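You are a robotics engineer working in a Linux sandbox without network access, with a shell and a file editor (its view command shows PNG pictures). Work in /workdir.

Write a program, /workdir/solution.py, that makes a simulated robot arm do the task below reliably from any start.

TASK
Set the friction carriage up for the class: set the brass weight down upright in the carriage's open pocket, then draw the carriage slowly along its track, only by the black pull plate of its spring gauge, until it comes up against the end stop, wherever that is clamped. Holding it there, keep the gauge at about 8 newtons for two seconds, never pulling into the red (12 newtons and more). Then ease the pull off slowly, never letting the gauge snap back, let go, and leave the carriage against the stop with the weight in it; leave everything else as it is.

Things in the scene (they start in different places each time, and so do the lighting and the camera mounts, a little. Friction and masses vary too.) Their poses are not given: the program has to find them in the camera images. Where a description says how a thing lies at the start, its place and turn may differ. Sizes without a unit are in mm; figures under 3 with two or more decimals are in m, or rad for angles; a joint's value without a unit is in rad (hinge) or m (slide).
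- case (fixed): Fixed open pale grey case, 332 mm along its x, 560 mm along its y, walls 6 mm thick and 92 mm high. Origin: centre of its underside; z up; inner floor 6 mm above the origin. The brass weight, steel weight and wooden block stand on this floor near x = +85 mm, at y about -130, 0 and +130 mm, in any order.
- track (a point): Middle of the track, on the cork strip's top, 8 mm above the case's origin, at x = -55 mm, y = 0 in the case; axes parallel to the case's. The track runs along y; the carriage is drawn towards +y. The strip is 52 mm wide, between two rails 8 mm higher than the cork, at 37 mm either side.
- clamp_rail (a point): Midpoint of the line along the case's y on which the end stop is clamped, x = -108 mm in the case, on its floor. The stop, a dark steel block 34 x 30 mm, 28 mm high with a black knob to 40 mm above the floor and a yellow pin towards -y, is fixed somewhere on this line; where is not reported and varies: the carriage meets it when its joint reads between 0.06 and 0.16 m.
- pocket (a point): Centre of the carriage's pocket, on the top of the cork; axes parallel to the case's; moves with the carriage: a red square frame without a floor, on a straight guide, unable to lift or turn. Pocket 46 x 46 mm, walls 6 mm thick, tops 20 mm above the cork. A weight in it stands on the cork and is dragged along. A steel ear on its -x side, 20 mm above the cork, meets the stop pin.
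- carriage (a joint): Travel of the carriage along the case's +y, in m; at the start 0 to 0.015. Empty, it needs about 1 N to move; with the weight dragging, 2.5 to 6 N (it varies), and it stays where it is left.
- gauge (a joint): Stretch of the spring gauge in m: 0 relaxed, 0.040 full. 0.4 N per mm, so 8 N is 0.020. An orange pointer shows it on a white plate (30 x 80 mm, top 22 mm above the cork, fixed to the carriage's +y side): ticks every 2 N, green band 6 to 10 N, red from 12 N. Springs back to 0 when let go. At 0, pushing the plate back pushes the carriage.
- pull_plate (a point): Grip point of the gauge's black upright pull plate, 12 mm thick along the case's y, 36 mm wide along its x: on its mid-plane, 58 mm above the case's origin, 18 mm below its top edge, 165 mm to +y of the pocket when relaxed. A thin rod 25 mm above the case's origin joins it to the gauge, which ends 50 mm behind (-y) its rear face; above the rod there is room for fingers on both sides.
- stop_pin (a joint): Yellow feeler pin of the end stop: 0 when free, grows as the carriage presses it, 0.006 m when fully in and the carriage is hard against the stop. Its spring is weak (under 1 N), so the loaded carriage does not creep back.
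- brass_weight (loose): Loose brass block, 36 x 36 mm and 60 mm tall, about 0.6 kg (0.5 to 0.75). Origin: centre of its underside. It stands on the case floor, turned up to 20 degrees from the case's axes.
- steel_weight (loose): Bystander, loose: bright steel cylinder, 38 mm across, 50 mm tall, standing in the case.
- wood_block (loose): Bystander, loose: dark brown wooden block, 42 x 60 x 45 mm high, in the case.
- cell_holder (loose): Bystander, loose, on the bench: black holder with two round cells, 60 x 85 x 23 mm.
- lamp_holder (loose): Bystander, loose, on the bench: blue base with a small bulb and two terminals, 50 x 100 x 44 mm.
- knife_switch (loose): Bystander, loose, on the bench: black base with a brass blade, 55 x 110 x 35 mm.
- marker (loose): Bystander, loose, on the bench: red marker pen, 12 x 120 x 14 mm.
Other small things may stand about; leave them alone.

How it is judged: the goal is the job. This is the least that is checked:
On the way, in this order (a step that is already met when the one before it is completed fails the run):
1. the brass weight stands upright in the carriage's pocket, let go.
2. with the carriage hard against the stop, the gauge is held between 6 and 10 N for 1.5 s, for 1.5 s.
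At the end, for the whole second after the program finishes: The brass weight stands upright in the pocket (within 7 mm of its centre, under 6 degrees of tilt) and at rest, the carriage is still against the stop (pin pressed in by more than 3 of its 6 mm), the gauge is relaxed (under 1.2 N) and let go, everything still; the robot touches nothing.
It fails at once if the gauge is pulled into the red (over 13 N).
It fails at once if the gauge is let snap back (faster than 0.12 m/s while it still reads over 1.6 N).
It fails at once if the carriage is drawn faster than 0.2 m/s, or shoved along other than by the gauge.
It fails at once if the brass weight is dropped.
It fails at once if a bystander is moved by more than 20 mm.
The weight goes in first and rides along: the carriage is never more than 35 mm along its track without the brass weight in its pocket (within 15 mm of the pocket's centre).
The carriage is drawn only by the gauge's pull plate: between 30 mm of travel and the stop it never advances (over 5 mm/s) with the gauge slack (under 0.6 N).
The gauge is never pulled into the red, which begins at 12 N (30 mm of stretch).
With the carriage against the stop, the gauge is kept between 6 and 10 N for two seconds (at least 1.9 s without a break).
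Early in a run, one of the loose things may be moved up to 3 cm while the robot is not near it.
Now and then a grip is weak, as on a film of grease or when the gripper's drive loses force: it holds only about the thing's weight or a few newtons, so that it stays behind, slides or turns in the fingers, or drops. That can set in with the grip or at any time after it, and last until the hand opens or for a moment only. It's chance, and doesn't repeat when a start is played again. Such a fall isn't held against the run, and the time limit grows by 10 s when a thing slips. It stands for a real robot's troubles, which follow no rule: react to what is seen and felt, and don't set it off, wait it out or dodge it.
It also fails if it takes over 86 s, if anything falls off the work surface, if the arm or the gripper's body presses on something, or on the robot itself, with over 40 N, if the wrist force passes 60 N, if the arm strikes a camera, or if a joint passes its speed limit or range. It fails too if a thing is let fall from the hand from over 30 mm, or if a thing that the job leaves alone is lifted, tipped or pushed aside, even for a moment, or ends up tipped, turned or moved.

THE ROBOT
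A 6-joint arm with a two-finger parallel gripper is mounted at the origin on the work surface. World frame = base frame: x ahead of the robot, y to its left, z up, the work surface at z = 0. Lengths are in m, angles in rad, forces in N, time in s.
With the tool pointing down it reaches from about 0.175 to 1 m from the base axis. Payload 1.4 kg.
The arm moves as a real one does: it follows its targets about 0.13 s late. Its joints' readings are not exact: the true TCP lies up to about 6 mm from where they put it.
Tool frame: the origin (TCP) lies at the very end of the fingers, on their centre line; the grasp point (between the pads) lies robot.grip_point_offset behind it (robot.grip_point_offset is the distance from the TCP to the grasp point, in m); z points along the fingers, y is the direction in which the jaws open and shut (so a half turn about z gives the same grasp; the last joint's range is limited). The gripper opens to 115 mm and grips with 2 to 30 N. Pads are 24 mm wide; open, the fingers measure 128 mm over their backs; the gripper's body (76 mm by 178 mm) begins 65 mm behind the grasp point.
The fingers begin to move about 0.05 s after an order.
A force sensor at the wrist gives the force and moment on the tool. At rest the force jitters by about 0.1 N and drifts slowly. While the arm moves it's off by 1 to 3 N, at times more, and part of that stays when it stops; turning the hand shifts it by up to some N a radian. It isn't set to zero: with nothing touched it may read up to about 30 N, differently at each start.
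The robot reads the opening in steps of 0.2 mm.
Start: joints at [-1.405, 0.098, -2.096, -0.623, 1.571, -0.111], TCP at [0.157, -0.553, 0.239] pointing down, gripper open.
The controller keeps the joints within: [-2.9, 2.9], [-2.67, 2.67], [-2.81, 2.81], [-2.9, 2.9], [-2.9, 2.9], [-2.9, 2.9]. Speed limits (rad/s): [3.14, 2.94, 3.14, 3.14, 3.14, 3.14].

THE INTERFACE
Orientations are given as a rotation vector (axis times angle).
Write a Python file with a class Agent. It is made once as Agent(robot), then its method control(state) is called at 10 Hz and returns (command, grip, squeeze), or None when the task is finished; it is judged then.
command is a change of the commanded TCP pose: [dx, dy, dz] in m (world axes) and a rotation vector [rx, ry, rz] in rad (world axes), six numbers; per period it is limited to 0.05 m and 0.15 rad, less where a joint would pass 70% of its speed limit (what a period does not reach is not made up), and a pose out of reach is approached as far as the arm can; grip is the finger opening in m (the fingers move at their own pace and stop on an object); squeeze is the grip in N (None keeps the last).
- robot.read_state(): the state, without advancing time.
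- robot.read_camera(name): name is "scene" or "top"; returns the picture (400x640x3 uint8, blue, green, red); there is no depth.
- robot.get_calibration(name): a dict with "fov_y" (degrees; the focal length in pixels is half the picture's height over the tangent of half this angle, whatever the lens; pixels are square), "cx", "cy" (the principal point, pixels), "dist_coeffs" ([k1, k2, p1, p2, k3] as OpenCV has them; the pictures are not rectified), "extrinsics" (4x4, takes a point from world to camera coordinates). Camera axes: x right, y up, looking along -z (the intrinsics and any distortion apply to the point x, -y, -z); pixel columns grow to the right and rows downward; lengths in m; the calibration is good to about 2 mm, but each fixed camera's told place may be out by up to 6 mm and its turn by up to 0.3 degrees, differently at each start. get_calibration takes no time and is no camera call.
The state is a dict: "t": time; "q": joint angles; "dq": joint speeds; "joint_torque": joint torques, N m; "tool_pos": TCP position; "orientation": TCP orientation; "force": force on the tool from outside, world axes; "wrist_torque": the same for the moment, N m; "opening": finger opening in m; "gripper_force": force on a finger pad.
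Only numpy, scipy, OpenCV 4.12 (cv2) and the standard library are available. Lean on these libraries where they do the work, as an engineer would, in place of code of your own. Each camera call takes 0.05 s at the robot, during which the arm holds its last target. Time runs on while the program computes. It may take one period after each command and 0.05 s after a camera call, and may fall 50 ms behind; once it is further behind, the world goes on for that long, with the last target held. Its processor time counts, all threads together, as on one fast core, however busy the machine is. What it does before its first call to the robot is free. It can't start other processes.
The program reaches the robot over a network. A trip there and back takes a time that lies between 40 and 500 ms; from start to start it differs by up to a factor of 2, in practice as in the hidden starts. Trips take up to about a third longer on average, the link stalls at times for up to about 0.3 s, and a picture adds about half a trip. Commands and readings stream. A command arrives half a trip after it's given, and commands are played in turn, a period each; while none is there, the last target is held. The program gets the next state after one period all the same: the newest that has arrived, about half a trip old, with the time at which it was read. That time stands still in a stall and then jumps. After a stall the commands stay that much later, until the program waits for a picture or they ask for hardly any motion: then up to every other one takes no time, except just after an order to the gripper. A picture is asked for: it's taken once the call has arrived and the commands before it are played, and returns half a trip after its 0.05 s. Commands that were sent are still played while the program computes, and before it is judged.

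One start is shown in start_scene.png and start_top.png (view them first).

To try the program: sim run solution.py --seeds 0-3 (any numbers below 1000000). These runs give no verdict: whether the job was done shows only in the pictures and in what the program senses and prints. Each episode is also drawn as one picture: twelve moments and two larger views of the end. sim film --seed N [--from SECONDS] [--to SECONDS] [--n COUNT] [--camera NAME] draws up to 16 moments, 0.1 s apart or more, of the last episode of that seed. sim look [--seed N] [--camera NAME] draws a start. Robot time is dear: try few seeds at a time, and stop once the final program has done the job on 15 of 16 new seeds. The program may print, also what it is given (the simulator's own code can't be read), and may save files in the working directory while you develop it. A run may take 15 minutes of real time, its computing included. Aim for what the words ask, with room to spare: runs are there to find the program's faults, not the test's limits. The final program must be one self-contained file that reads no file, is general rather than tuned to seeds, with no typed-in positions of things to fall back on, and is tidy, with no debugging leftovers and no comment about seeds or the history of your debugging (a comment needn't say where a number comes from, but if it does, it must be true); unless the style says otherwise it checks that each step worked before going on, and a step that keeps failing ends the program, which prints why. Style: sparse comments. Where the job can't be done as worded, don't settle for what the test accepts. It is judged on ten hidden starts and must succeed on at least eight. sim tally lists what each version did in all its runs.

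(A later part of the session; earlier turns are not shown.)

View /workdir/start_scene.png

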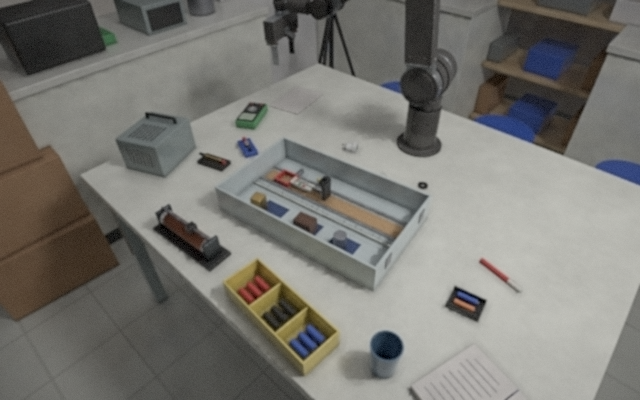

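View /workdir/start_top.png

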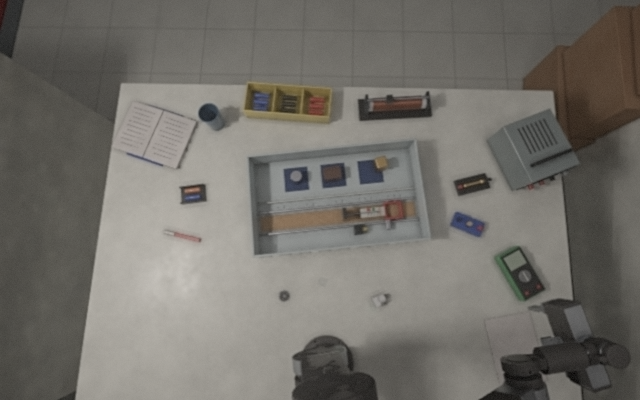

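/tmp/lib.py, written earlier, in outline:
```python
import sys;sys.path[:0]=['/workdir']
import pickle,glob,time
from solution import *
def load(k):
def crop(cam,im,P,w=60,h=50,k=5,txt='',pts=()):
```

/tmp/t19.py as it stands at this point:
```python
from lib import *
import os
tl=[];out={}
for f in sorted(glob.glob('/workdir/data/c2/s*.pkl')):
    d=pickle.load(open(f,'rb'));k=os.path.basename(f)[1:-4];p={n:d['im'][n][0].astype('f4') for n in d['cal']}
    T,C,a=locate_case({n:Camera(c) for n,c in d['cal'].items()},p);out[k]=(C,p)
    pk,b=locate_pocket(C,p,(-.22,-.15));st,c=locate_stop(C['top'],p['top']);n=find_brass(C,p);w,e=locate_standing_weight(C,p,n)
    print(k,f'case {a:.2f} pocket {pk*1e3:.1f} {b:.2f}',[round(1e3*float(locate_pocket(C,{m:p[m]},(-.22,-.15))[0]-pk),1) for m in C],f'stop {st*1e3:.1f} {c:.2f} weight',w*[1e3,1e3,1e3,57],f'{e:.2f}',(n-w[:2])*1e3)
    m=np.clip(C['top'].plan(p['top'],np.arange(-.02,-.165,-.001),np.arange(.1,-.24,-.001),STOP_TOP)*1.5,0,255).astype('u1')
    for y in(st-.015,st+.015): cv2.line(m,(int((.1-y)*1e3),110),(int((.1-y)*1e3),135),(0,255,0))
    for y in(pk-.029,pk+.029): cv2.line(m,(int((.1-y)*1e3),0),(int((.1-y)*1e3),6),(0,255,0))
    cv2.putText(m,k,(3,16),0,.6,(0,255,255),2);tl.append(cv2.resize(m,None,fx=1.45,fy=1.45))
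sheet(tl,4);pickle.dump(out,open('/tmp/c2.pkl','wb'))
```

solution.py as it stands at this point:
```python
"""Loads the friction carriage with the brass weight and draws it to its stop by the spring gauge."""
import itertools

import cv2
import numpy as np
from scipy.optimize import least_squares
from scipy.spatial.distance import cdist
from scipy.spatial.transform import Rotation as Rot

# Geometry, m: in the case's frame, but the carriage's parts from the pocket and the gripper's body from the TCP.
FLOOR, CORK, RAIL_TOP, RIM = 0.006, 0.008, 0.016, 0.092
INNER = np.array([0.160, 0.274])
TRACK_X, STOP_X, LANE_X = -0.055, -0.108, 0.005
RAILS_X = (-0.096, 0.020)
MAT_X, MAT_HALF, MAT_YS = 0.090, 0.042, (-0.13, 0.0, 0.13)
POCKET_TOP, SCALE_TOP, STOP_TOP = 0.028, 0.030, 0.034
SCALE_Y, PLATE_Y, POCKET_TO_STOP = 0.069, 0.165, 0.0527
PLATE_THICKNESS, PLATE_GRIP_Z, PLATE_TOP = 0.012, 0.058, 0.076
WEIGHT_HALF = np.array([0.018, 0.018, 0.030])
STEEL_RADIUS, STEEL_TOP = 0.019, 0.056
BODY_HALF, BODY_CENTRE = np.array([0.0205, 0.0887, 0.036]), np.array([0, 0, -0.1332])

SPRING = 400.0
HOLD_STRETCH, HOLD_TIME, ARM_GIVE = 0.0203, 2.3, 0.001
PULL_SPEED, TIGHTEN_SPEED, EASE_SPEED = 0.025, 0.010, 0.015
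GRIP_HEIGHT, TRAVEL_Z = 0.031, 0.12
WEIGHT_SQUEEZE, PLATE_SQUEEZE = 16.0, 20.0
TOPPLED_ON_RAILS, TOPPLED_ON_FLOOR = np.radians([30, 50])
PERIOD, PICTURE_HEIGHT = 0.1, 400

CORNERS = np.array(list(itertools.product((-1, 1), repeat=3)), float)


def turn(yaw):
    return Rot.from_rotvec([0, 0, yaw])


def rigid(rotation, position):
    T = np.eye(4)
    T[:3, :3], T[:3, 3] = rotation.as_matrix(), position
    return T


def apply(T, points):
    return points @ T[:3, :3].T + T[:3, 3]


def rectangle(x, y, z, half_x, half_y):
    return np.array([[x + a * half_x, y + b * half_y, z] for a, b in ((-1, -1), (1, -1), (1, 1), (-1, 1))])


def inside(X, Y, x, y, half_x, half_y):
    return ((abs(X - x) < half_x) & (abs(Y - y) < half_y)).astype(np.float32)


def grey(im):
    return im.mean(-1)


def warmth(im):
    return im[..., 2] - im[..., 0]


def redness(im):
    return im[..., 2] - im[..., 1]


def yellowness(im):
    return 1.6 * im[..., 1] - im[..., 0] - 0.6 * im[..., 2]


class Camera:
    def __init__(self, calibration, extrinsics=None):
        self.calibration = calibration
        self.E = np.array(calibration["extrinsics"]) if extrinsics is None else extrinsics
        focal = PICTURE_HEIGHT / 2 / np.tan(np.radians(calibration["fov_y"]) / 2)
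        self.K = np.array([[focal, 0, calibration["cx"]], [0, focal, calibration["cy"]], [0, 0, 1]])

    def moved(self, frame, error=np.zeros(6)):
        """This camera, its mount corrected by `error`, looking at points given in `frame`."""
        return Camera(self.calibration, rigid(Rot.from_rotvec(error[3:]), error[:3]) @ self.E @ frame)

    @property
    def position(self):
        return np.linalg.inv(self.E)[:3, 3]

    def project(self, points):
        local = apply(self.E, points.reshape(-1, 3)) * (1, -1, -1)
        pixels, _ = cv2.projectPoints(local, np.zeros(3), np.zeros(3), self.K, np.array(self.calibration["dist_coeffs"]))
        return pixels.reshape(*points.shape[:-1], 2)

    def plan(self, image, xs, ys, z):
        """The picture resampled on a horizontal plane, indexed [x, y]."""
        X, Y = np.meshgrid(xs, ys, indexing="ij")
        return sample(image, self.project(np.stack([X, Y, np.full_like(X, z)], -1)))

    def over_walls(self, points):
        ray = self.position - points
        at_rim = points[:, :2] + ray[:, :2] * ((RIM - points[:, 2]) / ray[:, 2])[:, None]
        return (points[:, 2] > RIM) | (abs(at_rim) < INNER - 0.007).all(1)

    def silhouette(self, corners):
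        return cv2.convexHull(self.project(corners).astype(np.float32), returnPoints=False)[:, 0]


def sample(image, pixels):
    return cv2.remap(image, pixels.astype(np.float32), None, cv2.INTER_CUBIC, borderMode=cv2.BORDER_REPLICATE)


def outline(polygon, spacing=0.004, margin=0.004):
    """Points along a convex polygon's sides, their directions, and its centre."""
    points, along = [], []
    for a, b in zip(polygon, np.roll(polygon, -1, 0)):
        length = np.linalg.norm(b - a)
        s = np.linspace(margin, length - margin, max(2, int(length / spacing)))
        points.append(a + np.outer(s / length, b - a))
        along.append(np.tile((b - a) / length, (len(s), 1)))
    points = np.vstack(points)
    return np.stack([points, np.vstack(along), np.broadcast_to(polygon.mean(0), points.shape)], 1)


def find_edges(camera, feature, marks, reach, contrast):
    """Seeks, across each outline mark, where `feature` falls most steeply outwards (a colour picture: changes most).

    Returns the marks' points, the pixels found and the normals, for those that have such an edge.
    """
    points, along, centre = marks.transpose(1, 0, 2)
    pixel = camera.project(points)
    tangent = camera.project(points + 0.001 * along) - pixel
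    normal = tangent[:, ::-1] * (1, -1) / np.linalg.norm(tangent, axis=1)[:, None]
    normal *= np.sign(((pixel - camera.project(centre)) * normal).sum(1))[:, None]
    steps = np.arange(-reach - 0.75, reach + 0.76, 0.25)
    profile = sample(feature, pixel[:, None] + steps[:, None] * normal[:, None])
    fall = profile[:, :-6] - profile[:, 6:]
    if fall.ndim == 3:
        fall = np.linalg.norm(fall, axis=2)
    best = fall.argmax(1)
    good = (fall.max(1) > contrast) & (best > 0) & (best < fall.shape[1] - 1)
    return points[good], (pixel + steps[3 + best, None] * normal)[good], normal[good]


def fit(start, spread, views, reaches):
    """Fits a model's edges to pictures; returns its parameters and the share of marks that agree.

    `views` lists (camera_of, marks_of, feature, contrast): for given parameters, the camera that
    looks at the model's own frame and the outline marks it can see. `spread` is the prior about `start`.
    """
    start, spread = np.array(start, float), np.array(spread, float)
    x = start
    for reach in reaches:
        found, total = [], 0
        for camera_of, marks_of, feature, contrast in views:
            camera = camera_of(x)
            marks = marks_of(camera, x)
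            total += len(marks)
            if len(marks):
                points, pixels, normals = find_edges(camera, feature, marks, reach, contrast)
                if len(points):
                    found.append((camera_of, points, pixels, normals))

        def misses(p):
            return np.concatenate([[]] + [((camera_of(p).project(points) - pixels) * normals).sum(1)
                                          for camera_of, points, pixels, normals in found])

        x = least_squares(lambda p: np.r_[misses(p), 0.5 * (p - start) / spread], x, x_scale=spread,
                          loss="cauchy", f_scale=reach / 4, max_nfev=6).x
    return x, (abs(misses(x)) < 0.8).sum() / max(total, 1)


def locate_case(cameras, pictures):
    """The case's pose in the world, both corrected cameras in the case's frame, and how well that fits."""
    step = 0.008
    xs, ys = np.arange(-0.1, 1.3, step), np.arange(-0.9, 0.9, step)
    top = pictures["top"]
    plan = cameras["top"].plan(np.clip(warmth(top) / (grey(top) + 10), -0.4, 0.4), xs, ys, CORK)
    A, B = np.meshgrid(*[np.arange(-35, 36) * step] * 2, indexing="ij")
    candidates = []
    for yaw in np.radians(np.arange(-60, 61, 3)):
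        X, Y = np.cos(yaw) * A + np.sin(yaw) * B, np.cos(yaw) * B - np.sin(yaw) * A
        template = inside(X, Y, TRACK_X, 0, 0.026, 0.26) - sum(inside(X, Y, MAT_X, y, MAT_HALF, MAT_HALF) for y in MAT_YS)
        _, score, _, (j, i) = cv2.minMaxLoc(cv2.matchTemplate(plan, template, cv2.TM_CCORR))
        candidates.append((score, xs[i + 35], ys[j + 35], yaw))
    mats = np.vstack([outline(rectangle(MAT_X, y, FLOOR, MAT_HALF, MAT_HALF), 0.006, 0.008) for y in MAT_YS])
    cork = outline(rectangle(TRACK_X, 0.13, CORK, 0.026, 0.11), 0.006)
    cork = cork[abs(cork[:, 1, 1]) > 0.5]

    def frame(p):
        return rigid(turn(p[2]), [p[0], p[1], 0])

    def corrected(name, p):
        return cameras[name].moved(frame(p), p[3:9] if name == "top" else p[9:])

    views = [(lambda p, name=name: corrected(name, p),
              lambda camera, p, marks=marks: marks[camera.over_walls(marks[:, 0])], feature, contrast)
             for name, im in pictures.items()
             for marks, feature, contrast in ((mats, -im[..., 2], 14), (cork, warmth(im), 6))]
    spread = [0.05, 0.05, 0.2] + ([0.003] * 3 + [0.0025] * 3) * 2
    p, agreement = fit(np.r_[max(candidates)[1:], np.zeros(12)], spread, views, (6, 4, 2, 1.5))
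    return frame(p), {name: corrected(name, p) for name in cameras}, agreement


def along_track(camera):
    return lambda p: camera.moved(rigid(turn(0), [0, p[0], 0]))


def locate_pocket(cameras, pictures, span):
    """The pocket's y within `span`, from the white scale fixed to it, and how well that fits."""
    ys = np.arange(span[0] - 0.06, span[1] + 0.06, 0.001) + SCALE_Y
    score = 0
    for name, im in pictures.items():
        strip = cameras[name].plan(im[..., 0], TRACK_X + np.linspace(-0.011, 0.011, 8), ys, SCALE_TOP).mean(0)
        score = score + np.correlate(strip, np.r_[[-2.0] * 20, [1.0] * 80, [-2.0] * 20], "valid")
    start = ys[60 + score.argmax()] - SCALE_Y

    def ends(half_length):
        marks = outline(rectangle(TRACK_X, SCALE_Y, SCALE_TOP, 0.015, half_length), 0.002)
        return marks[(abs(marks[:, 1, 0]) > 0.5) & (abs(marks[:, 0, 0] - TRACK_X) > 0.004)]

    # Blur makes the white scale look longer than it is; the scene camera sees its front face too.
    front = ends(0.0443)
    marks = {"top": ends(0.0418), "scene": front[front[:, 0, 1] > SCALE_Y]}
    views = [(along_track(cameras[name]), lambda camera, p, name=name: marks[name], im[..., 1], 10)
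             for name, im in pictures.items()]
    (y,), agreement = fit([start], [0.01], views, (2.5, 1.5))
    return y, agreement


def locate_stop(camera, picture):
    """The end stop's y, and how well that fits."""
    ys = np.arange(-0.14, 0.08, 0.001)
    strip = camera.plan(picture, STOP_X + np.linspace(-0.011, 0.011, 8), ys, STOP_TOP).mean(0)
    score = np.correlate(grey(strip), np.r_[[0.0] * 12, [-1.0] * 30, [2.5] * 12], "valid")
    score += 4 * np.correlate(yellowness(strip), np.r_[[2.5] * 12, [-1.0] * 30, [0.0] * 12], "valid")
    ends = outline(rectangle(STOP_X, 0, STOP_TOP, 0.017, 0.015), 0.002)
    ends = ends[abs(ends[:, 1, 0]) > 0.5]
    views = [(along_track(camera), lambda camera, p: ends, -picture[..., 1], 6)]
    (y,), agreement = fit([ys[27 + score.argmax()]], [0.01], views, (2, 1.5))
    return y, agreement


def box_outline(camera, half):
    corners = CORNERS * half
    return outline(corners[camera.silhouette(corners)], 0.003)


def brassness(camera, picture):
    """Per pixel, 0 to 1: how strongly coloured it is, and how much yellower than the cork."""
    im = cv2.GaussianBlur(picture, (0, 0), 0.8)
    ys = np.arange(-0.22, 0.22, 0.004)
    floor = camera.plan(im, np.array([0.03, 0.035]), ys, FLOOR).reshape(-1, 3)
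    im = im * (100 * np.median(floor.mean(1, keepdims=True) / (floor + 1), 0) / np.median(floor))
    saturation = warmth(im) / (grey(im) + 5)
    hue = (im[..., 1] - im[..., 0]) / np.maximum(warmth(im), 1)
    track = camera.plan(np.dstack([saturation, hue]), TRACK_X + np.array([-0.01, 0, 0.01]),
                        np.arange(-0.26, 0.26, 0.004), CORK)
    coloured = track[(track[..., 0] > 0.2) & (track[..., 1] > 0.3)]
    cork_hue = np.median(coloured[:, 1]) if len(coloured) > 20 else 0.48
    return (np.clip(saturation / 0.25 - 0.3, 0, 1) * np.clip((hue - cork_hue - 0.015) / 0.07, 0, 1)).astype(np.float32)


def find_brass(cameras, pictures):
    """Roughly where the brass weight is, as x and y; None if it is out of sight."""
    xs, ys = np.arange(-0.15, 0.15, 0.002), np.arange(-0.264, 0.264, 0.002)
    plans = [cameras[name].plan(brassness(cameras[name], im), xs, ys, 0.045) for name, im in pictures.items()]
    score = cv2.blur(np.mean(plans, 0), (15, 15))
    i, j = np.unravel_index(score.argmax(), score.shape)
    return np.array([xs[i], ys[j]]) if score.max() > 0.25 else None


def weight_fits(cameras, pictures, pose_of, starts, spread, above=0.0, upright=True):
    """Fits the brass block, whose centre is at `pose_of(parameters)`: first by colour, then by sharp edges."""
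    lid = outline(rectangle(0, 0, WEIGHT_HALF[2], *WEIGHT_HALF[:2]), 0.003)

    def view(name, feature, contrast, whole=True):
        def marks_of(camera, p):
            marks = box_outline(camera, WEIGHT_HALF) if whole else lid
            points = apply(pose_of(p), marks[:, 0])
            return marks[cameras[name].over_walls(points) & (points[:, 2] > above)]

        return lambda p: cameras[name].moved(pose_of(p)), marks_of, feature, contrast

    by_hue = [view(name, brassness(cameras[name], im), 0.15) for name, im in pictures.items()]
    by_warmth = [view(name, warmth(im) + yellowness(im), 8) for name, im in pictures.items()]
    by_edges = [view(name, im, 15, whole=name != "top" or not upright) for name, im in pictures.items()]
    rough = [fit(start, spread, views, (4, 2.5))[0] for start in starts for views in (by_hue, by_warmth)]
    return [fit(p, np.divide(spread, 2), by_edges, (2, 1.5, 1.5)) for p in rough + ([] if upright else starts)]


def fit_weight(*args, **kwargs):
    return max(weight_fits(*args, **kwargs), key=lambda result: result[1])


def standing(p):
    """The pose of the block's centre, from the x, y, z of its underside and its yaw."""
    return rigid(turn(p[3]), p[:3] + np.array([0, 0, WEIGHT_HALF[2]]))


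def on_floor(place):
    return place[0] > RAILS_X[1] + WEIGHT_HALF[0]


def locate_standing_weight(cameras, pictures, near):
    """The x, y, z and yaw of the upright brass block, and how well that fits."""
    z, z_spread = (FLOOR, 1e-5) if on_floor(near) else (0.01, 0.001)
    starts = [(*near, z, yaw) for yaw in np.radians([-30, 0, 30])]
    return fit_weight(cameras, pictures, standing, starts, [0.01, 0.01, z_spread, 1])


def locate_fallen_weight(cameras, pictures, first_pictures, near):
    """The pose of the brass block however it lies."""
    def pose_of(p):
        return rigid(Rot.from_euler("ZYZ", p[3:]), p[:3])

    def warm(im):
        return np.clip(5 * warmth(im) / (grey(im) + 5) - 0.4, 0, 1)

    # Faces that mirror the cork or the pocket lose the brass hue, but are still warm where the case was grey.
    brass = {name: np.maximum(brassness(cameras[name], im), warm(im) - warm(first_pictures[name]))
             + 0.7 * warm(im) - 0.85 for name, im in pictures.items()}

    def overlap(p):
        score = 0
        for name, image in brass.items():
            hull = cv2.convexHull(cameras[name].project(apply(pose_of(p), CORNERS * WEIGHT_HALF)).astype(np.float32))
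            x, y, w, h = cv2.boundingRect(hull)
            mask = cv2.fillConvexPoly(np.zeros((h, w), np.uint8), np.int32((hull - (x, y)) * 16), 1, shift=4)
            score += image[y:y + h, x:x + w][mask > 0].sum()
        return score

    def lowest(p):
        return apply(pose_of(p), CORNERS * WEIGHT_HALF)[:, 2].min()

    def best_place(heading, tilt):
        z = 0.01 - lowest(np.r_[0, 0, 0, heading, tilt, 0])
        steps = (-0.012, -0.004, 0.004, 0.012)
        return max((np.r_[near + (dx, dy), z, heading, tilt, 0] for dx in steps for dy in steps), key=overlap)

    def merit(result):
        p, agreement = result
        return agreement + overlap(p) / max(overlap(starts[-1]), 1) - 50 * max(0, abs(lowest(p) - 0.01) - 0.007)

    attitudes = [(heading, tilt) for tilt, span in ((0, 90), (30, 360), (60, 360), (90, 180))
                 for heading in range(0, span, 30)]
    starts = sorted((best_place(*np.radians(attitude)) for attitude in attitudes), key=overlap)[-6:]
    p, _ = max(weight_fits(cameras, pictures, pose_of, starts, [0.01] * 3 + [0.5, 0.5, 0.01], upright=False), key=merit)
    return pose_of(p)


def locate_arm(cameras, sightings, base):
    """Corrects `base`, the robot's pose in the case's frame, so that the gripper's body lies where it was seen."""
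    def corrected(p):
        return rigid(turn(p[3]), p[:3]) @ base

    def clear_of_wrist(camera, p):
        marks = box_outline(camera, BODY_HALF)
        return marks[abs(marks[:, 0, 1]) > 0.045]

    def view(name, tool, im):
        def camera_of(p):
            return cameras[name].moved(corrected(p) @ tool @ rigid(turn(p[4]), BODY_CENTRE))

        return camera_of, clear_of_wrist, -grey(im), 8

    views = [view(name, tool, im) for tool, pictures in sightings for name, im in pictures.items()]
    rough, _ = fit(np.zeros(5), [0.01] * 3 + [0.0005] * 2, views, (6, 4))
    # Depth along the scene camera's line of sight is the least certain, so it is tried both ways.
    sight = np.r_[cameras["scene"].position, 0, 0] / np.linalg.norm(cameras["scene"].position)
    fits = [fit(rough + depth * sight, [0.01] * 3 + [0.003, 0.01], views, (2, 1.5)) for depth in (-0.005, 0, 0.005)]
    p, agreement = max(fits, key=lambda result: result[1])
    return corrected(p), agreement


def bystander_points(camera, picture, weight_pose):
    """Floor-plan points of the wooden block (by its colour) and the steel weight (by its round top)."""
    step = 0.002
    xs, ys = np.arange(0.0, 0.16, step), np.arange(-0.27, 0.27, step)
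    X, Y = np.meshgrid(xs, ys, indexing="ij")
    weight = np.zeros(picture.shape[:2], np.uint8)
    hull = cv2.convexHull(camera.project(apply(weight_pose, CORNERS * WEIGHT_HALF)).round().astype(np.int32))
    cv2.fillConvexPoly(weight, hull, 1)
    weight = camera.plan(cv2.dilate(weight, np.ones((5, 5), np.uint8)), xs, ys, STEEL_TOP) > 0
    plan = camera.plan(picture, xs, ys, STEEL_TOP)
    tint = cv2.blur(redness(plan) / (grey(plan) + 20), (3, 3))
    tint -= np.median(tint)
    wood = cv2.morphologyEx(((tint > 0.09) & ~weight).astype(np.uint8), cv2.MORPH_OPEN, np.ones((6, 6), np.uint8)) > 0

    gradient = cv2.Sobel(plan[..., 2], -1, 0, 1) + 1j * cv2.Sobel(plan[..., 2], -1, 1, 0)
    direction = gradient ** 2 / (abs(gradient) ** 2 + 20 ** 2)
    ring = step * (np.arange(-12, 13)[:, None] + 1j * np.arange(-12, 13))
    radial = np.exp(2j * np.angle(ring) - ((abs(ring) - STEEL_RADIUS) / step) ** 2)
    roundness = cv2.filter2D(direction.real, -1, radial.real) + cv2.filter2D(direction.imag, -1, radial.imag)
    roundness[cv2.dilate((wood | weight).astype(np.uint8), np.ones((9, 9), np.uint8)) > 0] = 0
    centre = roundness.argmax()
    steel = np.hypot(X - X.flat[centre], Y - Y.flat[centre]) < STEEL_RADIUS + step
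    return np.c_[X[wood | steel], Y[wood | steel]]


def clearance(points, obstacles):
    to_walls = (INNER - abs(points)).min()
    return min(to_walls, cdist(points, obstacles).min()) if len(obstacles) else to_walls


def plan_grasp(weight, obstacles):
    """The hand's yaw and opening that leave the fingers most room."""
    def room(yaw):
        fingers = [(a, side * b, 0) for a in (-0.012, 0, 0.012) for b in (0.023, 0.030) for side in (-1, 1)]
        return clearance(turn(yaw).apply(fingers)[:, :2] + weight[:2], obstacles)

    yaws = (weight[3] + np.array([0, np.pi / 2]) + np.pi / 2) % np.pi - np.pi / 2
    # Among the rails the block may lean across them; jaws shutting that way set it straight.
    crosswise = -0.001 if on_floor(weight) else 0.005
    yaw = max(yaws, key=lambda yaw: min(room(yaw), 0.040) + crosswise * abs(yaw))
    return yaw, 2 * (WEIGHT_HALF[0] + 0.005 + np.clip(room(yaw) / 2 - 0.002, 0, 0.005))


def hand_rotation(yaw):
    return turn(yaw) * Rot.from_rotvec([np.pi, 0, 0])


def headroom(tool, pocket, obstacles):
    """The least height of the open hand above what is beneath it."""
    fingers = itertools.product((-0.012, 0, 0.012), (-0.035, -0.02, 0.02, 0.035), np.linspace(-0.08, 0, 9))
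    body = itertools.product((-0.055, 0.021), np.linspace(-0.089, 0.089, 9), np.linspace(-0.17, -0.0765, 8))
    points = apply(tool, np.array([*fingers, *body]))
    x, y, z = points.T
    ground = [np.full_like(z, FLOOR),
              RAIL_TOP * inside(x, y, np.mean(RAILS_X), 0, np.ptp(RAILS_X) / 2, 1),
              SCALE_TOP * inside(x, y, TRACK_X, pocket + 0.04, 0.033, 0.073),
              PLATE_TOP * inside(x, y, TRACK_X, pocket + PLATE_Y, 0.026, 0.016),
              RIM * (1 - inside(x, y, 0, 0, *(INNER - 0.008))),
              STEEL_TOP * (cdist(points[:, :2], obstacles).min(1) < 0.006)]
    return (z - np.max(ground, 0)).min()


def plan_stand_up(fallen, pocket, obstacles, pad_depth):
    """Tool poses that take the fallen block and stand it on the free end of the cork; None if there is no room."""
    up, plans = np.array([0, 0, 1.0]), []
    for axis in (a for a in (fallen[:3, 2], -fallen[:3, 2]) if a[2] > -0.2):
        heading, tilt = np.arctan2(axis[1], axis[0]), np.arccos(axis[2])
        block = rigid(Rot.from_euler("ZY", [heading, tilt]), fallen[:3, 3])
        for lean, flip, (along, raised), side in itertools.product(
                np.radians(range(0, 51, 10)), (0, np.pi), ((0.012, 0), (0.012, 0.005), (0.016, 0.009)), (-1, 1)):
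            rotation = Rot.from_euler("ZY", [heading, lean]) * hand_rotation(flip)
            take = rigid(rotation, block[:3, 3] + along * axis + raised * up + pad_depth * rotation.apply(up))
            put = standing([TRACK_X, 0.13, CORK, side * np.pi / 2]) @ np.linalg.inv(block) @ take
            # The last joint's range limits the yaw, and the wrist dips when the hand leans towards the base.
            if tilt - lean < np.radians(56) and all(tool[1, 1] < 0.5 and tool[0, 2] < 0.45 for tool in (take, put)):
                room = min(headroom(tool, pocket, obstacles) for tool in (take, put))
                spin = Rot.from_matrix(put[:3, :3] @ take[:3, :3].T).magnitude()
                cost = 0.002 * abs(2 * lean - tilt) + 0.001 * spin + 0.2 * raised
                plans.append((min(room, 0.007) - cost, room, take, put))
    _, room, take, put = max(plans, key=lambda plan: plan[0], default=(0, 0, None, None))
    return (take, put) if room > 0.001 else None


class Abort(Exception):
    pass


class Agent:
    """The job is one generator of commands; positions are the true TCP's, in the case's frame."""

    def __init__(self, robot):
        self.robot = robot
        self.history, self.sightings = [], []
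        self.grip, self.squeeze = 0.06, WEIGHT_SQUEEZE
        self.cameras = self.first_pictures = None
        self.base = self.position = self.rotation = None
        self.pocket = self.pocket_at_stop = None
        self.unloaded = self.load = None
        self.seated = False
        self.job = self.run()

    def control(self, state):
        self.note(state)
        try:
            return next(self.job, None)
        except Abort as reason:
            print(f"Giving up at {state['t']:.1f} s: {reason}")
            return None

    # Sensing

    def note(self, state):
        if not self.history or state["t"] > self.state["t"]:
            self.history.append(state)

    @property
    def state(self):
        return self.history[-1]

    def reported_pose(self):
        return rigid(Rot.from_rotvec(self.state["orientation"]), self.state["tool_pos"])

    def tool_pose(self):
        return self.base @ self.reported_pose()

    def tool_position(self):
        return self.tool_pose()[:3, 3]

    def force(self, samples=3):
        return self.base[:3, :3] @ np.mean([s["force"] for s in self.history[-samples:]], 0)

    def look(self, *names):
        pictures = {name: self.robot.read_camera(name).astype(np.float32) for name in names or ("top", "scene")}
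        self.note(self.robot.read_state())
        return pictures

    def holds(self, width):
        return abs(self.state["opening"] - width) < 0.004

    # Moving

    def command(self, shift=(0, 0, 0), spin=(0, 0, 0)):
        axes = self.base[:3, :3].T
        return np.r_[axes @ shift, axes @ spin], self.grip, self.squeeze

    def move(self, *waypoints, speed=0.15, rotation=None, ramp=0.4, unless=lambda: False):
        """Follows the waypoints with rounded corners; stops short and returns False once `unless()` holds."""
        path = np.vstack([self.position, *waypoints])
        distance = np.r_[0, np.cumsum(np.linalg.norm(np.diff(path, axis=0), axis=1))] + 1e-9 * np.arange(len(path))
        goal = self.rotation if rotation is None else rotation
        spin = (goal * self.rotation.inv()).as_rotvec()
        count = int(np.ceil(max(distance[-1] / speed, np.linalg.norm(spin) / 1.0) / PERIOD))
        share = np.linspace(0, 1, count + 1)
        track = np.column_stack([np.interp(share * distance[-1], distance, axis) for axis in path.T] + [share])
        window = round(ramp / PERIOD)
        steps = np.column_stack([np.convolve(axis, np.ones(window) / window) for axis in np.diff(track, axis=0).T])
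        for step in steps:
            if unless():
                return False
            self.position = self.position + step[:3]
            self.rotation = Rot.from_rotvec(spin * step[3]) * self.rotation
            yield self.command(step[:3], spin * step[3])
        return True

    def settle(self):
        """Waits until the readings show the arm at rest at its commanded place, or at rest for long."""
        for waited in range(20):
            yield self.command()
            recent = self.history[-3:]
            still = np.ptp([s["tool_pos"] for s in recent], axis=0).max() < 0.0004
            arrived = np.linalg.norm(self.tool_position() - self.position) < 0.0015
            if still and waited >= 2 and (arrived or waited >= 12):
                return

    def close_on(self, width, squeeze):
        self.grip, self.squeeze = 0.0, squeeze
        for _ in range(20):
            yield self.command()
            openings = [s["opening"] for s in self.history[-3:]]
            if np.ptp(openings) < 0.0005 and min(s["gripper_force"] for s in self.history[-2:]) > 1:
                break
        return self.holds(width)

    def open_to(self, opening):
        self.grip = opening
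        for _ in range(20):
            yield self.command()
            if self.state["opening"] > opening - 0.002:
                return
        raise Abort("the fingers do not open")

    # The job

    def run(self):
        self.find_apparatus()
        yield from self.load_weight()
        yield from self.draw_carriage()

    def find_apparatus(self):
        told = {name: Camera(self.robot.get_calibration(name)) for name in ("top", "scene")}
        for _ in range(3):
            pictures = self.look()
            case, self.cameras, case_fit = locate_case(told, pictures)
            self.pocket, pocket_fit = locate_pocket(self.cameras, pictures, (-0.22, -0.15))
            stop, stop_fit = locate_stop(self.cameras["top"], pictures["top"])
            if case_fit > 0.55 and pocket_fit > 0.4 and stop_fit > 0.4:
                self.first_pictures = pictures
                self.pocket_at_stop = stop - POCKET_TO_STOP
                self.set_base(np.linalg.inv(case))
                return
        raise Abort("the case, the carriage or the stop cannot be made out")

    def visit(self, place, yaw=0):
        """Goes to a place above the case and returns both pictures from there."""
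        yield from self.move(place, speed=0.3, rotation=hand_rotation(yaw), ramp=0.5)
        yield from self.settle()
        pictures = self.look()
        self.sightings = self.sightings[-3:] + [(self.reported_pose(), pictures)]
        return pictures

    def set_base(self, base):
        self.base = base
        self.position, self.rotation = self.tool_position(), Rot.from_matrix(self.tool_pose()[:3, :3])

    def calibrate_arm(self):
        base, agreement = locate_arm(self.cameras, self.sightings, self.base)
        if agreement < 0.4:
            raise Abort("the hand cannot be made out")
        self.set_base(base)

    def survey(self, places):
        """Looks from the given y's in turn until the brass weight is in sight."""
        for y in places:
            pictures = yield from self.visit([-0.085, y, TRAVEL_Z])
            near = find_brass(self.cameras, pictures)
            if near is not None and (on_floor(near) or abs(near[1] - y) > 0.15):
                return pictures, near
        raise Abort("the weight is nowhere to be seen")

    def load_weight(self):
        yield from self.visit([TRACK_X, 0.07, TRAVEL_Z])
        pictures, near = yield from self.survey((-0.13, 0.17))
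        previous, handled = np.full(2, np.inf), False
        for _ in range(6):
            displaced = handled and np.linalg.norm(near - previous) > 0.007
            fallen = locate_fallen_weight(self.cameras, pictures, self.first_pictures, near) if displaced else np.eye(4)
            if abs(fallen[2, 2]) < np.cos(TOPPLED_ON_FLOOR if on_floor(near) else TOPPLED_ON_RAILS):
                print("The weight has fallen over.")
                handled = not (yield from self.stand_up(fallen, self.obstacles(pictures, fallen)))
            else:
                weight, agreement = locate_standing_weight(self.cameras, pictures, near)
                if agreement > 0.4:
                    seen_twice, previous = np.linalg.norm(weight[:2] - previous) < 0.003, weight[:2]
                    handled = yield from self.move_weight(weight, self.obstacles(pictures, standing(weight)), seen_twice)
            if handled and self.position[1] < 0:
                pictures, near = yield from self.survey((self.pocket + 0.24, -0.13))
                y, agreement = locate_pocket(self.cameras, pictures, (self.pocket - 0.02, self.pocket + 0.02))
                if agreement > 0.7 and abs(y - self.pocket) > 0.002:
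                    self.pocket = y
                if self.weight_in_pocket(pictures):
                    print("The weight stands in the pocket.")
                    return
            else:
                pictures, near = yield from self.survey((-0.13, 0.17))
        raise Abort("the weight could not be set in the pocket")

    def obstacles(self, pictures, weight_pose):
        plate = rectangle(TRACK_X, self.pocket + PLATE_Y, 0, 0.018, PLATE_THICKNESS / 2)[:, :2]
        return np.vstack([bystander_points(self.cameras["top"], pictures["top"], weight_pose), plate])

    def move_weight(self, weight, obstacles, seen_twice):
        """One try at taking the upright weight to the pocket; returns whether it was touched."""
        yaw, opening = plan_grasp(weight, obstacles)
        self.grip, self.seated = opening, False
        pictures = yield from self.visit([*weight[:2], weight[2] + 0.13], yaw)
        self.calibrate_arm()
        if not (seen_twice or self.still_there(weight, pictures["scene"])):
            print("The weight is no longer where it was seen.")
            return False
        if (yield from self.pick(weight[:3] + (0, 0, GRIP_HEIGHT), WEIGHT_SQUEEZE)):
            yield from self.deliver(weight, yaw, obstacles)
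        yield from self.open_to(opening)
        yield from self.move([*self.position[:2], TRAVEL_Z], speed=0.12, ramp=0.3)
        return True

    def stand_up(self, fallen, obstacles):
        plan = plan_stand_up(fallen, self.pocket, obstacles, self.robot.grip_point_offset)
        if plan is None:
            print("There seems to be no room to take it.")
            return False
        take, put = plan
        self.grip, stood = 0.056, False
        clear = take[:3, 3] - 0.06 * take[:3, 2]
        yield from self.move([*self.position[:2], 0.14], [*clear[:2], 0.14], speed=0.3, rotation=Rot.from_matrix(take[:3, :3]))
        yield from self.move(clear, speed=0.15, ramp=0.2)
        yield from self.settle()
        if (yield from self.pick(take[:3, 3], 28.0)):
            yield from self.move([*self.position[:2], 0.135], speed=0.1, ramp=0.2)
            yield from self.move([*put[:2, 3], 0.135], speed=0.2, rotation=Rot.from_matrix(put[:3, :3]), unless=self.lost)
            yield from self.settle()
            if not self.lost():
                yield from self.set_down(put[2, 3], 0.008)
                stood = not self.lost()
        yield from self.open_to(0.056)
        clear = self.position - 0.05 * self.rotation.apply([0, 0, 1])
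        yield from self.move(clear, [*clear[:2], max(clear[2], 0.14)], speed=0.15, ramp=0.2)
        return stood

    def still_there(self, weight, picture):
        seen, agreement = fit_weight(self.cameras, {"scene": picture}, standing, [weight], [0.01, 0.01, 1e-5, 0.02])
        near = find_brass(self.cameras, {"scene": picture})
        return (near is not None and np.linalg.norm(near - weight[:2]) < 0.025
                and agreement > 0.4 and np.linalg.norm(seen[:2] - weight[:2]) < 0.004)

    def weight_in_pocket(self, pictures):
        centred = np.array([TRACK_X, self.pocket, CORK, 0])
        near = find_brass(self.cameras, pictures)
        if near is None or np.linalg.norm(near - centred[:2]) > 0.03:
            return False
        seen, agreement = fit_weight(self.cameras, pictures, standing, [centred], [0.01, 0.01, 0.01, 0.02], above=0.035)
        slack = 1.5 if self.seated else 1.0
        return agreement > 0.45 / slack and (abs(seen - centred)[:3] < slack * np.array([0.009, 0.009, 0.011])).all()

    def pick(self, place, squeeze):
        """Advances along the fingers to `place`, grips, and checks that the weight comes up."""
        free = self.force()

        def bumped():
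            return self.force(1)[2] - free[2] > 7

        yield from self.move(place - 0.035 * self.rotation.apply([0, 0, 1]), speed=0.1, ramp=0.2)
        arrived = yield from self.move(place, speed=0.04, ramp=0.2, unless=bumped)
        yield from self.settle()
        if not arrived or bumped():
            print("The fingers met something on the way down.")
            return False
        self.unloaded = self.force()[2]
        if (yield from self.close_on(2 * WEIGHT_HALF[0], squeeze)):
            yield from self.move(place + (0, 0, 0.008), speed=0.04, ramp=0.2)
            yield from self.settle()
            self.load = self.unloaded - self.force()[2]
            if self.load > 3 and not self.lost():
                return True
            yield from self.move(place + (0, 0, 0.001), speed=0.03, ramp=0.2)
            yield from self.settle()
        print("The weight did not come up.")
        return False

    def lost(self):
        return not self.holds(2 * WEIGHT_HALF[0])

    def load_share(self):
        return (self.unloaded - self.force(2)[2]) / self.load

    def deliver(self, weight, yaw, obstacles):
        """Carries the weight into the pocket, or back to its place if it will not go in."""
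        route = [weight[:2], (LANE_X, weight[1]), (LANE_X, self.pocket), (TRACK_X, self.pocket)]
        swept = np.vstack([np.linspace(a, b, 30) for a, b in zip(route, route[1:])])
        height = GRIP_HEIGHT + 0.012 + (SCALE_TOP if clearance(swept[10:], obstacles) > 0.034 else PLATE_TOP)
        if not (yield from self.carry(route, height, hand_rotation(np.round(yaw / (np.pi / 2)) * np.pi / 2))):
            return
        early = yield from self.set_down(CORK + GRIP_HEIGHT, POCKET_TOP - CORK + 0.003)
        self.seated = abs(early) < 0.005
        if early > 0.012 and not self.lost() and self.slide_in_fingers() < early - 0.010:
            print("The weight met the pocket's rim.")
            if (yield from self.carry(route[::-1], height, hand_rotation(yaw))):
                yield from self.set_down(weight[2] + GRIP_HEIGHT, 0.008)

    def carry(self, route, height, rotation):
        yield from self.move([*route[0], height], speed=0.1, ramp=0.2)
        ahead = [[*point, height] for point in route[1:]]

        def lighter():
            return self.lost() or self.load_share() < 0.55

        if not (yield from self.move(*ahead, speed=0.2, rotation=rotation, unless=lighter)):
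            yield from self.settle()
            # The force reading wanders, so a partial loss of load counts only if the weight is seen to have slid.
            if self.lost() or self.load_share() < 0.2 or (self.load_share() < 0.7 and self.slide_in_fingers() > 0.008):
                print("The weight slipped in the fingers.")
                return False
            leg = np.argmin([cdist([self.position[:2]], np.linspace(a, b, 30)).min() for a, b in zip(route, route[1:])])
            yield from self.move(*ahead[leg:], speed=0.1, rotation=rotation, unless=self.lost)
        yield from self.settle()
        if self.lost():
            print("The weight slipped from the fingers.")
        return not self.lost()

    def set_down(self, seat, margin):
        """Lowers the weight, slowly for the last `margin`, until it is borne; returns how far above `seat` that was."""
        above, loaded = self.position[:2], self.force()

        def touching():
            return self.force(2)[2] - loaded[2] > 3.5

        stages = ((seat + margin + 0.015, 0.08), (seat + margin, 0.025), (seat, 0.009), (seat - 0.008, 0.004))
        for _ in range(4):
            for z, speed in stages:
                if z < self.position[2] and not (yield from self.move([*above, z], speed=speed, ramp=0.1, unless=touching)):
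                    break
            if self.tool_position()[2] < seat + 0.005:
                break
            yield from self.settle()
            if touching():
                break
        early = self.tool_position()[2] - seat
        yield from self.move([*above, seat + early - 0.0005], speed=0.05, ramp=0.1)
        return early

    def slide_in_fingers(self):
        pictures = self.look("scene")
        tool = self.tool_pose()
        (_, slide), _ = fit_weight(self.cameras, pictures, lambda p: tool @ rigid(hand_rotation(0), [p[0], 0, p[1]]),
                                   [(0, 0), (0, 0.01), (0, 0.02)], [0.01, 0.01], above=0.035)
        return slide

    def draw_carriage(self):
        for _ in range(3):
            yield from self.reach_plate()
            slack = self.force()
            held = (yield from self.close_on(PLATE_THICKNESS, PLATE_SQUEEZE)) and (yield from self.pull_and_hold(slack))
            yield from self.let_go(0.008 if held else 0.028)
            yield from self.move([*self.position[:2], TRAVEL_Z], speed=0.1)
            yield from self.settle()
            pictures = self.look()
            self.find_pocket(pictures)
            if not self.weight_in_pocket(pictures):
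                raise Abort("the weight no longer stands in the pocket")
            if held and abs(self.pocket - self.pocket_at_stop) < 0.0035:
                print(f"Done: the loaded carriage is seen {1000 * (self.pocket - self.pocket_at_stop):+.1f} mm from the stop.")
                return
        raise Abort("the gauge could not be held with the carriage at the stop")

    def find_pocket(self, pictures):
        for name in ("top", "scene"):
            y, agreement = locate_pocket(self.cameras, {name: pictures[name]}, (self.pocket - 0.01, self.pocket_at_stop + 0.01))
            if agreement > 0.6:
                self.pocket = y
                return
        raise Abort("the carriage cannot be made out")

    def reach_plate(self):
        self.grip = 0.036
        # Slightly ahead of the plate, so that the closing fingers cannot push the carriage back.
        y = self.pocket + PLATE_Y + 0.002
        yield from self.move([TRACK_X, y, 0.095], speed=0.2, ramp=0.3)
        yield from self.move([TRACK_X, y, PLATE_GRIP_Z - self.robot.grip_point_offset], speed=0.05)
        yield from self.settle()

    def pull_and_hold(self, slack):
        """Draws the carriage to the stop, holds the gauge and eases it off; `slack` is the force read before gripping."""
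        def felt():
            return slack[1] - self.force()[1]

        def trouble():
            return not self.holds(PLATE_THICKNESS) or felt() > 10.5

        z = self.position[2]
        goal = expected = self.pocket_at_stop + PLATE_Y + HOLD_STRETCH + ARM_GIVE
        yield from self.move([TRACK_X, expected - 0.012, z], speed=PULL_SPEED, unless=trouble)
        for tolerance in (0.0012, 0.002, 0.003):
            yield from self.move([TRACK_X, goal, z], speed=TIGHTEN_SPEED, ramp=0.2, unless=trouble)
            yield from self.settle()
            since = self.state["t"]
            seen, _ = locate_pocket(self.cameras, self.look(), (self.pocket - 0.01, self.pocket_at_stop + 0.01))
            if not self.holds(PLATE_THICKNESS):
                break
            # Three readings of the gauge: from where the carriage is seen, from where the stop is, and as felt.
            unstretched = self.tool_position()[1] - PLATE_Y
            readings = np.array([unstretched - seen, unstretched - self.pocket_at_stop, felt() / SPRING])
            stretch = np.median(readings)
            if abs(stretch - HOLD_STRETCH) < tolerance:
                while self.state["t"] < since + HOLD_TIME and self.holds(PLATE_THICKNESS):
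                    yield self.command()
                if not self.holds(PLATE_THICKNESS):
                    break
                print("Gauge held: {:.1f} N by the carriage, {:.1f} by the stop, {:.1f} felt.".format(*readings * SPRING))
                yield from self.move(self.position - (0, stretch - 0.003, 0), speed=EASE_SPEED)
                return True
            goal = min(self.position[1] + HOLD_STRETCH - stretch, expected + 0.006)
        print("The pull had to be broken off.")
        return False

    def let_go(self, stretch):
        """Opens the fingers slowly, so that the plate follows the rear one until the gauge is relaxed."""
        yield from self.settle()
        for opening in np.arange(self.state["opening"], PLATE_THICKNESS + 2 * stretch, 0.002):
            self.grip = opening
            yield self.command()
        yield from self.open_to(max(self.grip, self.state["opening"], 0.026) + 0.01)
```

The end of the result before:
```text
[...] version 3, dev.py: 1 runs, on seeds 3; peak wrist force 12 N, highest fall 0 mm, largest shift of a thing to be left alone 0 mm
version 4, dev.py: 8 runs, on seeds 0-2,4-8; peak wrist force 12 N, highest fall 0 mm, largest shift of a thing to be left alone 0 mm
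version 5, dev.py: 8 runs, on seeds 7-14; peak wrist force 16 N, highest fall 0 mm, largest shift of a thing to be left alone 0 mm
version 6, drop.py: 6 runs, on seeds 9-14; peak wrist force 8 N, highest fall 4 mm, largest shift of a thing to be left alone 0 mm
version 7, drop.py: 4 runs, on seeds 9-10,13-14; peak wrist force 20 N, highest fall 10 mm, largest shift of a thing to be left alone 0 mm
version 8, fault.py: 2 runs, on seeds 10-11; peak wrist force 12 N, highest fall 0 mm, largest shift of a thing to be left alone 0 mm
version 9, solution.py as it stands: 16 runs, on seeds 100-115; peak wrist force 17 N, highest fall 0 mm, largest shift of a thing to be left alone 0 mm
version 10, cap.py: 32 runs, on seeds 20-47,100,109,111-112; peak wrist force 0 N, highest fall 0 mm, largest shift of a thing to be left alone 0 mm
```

```bash
cd /workdir && cp solution.py /tmp/v9.py && python3 - <<'E'
s=open('solution.py').read()
a=s.index('def locate_stop(');b=s.index('def box_outline(')
s=s[:a]+'''def locate_stop(camera, picture):
    """The end stop's y, from its yellow pin and its own ends; None if the pin is not seen."""
    ys = np.arange(-0.16, 0.08, 0.001)
    strip = camera.plan(picture, STOP_X + np.linspace(-0.004, 0.004, 5), ys, PIN_Z).mean(0)
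    score = np.correlate(yellowness(strip) + warmth(strip), np.r_[[-0.5] * 14, [1.0] * 14, [-0.5] * 14] / 14, "valid")
    if score.max() < 5:
        return None
    by_pin = ys[score.argmax()] + 0.0205 + PIN_TO_STOP
    ends = outline(rectangle(STOP_X, 0, STOP_TOP, 0.017, 0.015), 0.002)
    ends = ends[abs(ends[:, 1, 0]) > 0.5]
    views = [(along_track(camera), lambda camera, p: ends, -picture[..., 1], 6)]
    (by_ends,), agreement = fit([by_pin], [0.01], views, (1.5, 1.5))
    return (by_pin + by_ends) / 2 if agreement > 0.4 else by_pin


'''+s[b:]
s=s.replace('''POCKET_TOP, SCALE_TOP, STOP_TOP = 0.028, 0.030, 0.034
SCALE_Y, PLATE_Y, POCKET_TO_STOP = 0.069, 0.165, 0.0527''','''POCKET_TOP, SCALE_TOP, STOP_TOP, PIN_Z = 0.028, 0.030, 0.034, 0.028
SCALE_Y, PLATE_Y, POCKET_TO_STOP, PIN_TO_STOP = 0.069, 0.165, 0.0527, 0.0218''')
s=s.replace('''            stop, stop_fit = locate_stop(self.cameras["top"], pictures["top"])
            if case_fit > 0.55 and pocket_fit > 0.4 and stop_fit > 0.4:''','''            stop = locate_stop(self.cameras["top"], pictures["top"])
            if case_fit > 0.55 and pocket_fit > 0.4 and stop is not None:''')
s=s.replace('''    p, agreement = fit(np.r_[max(candidates)[1:], np.zeros(12)], spread, views, (6, 4, 2, 1.5))
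''','''    # The two cameras' mounting errors add up, so the edges are sought from both near and far.
    fits = [fit(np.r_[max(candidates)[1:], np.zeros(12)], spread, views, reaches)
            for reaches in ((6, 4, 2, 1.5), (11, 8, 6, 4, 2, 1.5))]
    p, agreement = max(fits, key=lambda result: result[1])
''')
open('solution.py','w').write(s)
E
cat > /tmp/t21.py <<'E'
from lib import *
import os,solution as S,v9
of=S.fit;log=[]
def f(*a):
    r=of(*a);log.append(r);return r
S.fit=f
out={}
for fn in sorted(glob.glob('/workdir/data/c2/s*.pkl')):
    d=pickle.load(open(fn,'rb'));k=os.path.basename(fn)[1:-4];p={n:d['im'][n][0].astype('f4') for n in d['cal']}
    log.clear();t=time.process_time()
    T,C,a=locate_case({n:Camera(c) for n,c in d['cal'].items()},p);out[k]=(C,p);t=time.process_time()-t
    ag=[round(float(r[1]),2) for r in log]
    pk,b=locate_pocket(C,p,(-.22,-.15));log.clear();st=locate_stop(C['top'],p['top']);e=log[-1]
    so,_=v9.locate_stop(C['top'],p['top'])
    print(k,ag,f'{t:.2f}s pocket {pk*1e3:.1f} {b:.2f}',[round(1e3*float(locate_pocket(C,{m:p[m]},(-.22,-.15))[0]-pk),1) for m in C],f'stop {st*1e3:.1f} ends {(e[0][0]-st)*1e3:.1f} {e[1]:.2f} old {(so-st)*1e3:.1f}')
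pickle.dump(out,open('/tmp/c2.pkl','wb'))
E
cd /tmp && OMP_NUM_THREADS=1 python3 t21.py
```

```text
100 [0.91, 0.91] 0.41s pocket -187.9 1.00 [0.2, -1.0] stop -27.3 ends -0.6 0.91 old -0.5
109 [0.86, 0.85] 0.36s pocket -181.9 1.00 [0.5, -1.0] stop -54.7 ends -0.0 0.88 old 9.6
111 [0.89, 0.89] 0.48s pocket -189.8 1.00 [0.4, -1.3] stop -61.1 ends 0.6 0.85 old 18.2
112 [0.9, 0.9] 0.39s pocket -183.5 1.00 [-0.4, 1.3] stop -35.1 ends -0.4 1.00 old -0.2
20 [0.85, 0.85] 0.42s pocket -192.3 1.00 [0.3, -1.0] stop -61.6 ends 1.1 0.74 old 11.8
21 [0.9, 0.89] 0.39s pocket -192.5 0.83 [-0.4, 3.3] stop 0.3 ends -0.0 0.85 old -0.0
22 [0.88, 0.88] 0.38s pocket -193.3 0.97 [0.1, -1.7] stop 0.3 ends -0.0 0.91 old -0.2
23 [0.92, 0.92] 0.38s pocket -188.1 1.00 [0.3, -0.7] stop -8.7 ends 0.0 0.85 old -0.0
24 [0.89, 0.89] 0.40s pocket -191.1 1.00 [-0.3, 0.8] stop -28.7 ends -0.0 0.94 old -0.0
25 [0.9, 0.9] 0.66s pocket -187.3 1.00 [-0.1, 0.0] stop -55.7 ends 1.0 0.91 old 0.9
26 [0.93, 0.92] 0.51s pocket -192.7 1.00 [0.3, -0.6] stop -30.4 ends 0.3 0.97 old 0.3
27 [0.88, 0.88] 0.39s pocket -190.0 1.00 [0.1, -0.8] stop -14.4 ends 0.3 1.00 old 0.2
28 [0.87, 0.87] 0.37s pocket -189.3 1.00 [0.5, -2.1] stop -46.8 ends -0.1 0.97 old -0.0
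29 [0.88, 0.88] 0.35s pocket -189.1 0.87 [-0.3, 1.9] stop -68.2 ends -0.5 0.85 old -0.5
30 [0.87, 0.86] 0.47s pocket -193.4 0.83 [0.2, -2.3] stop -8.3 ends 0.4 1.00 old 0.4
31 [0.87, 0.86] 0.37s pocket -186.1 0.97 [0.1, -0.9] stop -65.8 ends 0.9 0.85 old 0.7
32 [0.79, 0.86] 0.35s pocket -189.4 0.70 [-0.2, 3.6] stop -1.7 ends -1.0 0.97 old -1.0
33 [0.91, 0.91] 0.36s pocket -182.1 1.00 [0.2, -0.3] stop -43.3 ends -0.6 0.97 old -0.5
34 [0.88, 0.89] 0.38s pocket -193.8 0.80 [1.8, -2.3] stop -13.2 ends -0.5 0.88 old -0.5
35 [0.91, 0.89] 0.61s pocket -188.6 0.97 [0.5, -1.0] stop -68.3 ends 0.4 0.88 old 0.3
36 [0.86, 0.87] 0.45s pocket -181.8 1.00 [1.2, -0.8] stop -33.2 ends -0.5 0.82 old -0.5
37 [0.87, 0.86] 0.38s pocket -183.9 1.00 [0.1, -0.6] stop -38.1 ends -0.4 0.88 old -0.4
38 [0.86, 0.87] 0.37s pocket -189.5 0.97 [0.5, -1.6] stop -65.6 ends 1.1 0.94 old 0.9
39 [0.91, 0.92] 0.36s pocket -184.0 0.97 [0.1, -1.8] stop -13.4 ends 0.3 0.94 old 11.4
40 [0.89, 0.89] 0.37s pocket -190.5 0.93 [-0.4, 1.7] stop -4.4 ends -0.7 0.88 old -0.7
41 [0.9, 0.89] 0.40s pocket -186.1 1.00 [0.8, -1.5] stop -45.6 ends 0.1 0.94 old 0.3
42 [0.86, 0.87] 0.37s pocket -188.2 0.77 [0.6, -2.9] stop -0.1 ends 0.6 0.91 old 0.8
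43 [0.9, 0.91] 0.38s pocket -187.5 1.00 [0.4, -0.4] stop -52.8 ends -0.1 0.91 old 0.2
44 [0.89, 0.9] 0.38s pocket -185.6 1.00 [-0.2, -0.0] stop -9.2 ends -0.5 1.00 old -0.4
45 [0.89, 0.89] 0.38s pocket -191.8 1.00 [0.4, -0.7] stop -13.5 ends 0.2 0.94 old 0.3
46 [0.87, 0.87] 0.35s pocket -190.0 0.83 [0.2, -5.8] stop -61.4 ends 1.3 0.94 old 1.2
47 [0.91, 0.91] 0.35s pocket -188.7 1.00 [-0.1, 0.5] stop -46.5 ends 0.2 1.00 old 0.2
```

```bash
cd /workdir && python3 - <<'E'
s=open('solution.py').read()
def rep(a,b):
    global s
    assert s.count(a)==1,a
    s=s.replace(a,b)
rep('''            return not self.holds(PLATE_THICKNESS) or felt() > 10.5
''','''            return not self.holds(PLATE_THICKNESS) or (goal > self.position[1] and felt() > 10.5)
''')
rep('''                yield from self.move(self.position - (0, stretch - 0.003, 0), speed=EASE_SPEED)
''','''                self.pocket_at_stop = unstretched - stretch
                yield from self.move(self.position - (0, stretch - 0.003, 0), speed=EASE_SPEED)
''')
rep('''        yield from self.move([*self.position[:2], 0.14], [*clear[:2], 0.14], speed=0.3, rotation=Rot.from_matrix(take[:3, :3]))
''','''        yield from self.move([*self.position[:2], 0.14], [*clear[:2], 0.14],
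                             speed=0.3, rotation=Rot.from_matrix(take[:3, :3]))
''')
rep('''            if held and abs(self.pocket - self.pocket_at_stop) < 0.0035:
                print(f"Done: the loaded carriage is seen {1000 * (self.pocket - self.pocket_at_stop):+.1f} mm from the stop.")
''','''            gap = self.pocket - self.pocket_at_stop
            if held and abs(gap) < 0.0035:
                print(f"Done: the loaded carriage is seen {1000 * gap:+.1f} mm from the stop.")
''')
rep('''        for name in ("top", "scene"):
            y, agreement = locate_pocket(self.cameras, {name: pictures[name]}, (self.pocket - 0.01, self.pocket_at_stop + 0.01))
''','''        for name in ("top", "scene"):
            y, agreement = locate_pocket(self.cameras, {name: pictures[name]}, self.travel())
''')
rep('''locate_pocket(self.cameras, self.look(), (self.pocket - 0.01, self.pocket_at_stop + 0.01))''','''locate_pocket(self.cameras, self.look(), self.travel())''')
rep('''    def find_pocket(self, pictures):
''','''    def travel(self):
        return self.pocket - 0.01, self.pocket_at_stop + 0.01

    def find_pocket(self, pictures):
''')
open('solution.py','w').write(s)
E
awk 'length>125' solution.py; sim run solution.py --seeds 109,111,32,46 2>&1 | tail -50
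```

```text
seed 109: ran (41.83 s, 1.1 s of it while the program computed)
  peaks (forces smoothed over 0.04 s; joint_speed as a share of its limit): {'wrist_N': 10.23, 'joint_speed': 0.35}
  printed:
    The weight stands in the pocket.
    Gauge held: 8.9 N by the carriage, 8.3 by the stop, 7.9 felt.
    Done: the loaded carriage is seen -0.5 mm from the stop.
seed 111: ran (42.85 s, 1.26 s of it while the program computed)
  peaks (forces smoothed over 0.04 s; joint_speed as a share of its limit): {'wrist_N': 10.37, 'joint_speed': 0.24}
  printed:
    The weight stands in the pocket.
    Gauge held: 8.4 N by the carriage, 8.1 by the stop, 8.5 felt.
    Done: the loaded carriage is seen +0.2 mm from the stop.
seed 32: ran (44.21 s, 1.24 s of it while the program computed)
  peaks (forces smoothed over 0.04 s; joint_speed as a share of its limit): {'wrist_N': 11.43, 'joint_speed': 0.25}
  printed:
    The weight stands in the pocket.
    Gauge held: 8.1 N by the carriage, 8.2 by the stop, 7.1 felt.
    Done: the loaded carriage is seen -0.3 mm from the stop.
seed 46: ran (48.78 s, 2.11 s of it while the program computed)
  peaks (forces smoothed over 0.04 s; joint_speed as a share of its limit): {'wrist_N': 8.77, 'joint_speed': 0.4}
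  printed:
    The weight is no longer where it was seen.
    The weight stands in the pocket.
    Gauge held: 8.7 N by the carriage, 8.1 by the stop, 8.2 felt.
    Done: the loaded carriage is seen -0.5 mm from the stop.
seed 32 drawn, picture: /workdir/pics/film_90_32.png
seed 46 drawn, picture: /workdir/pics/film_90_46.png
seed 109 drawn, picture: /workdir/pics/film_90_109.png
seed 111 drawn, picture: /workdir/pics/film_90_111.png
4 run
```

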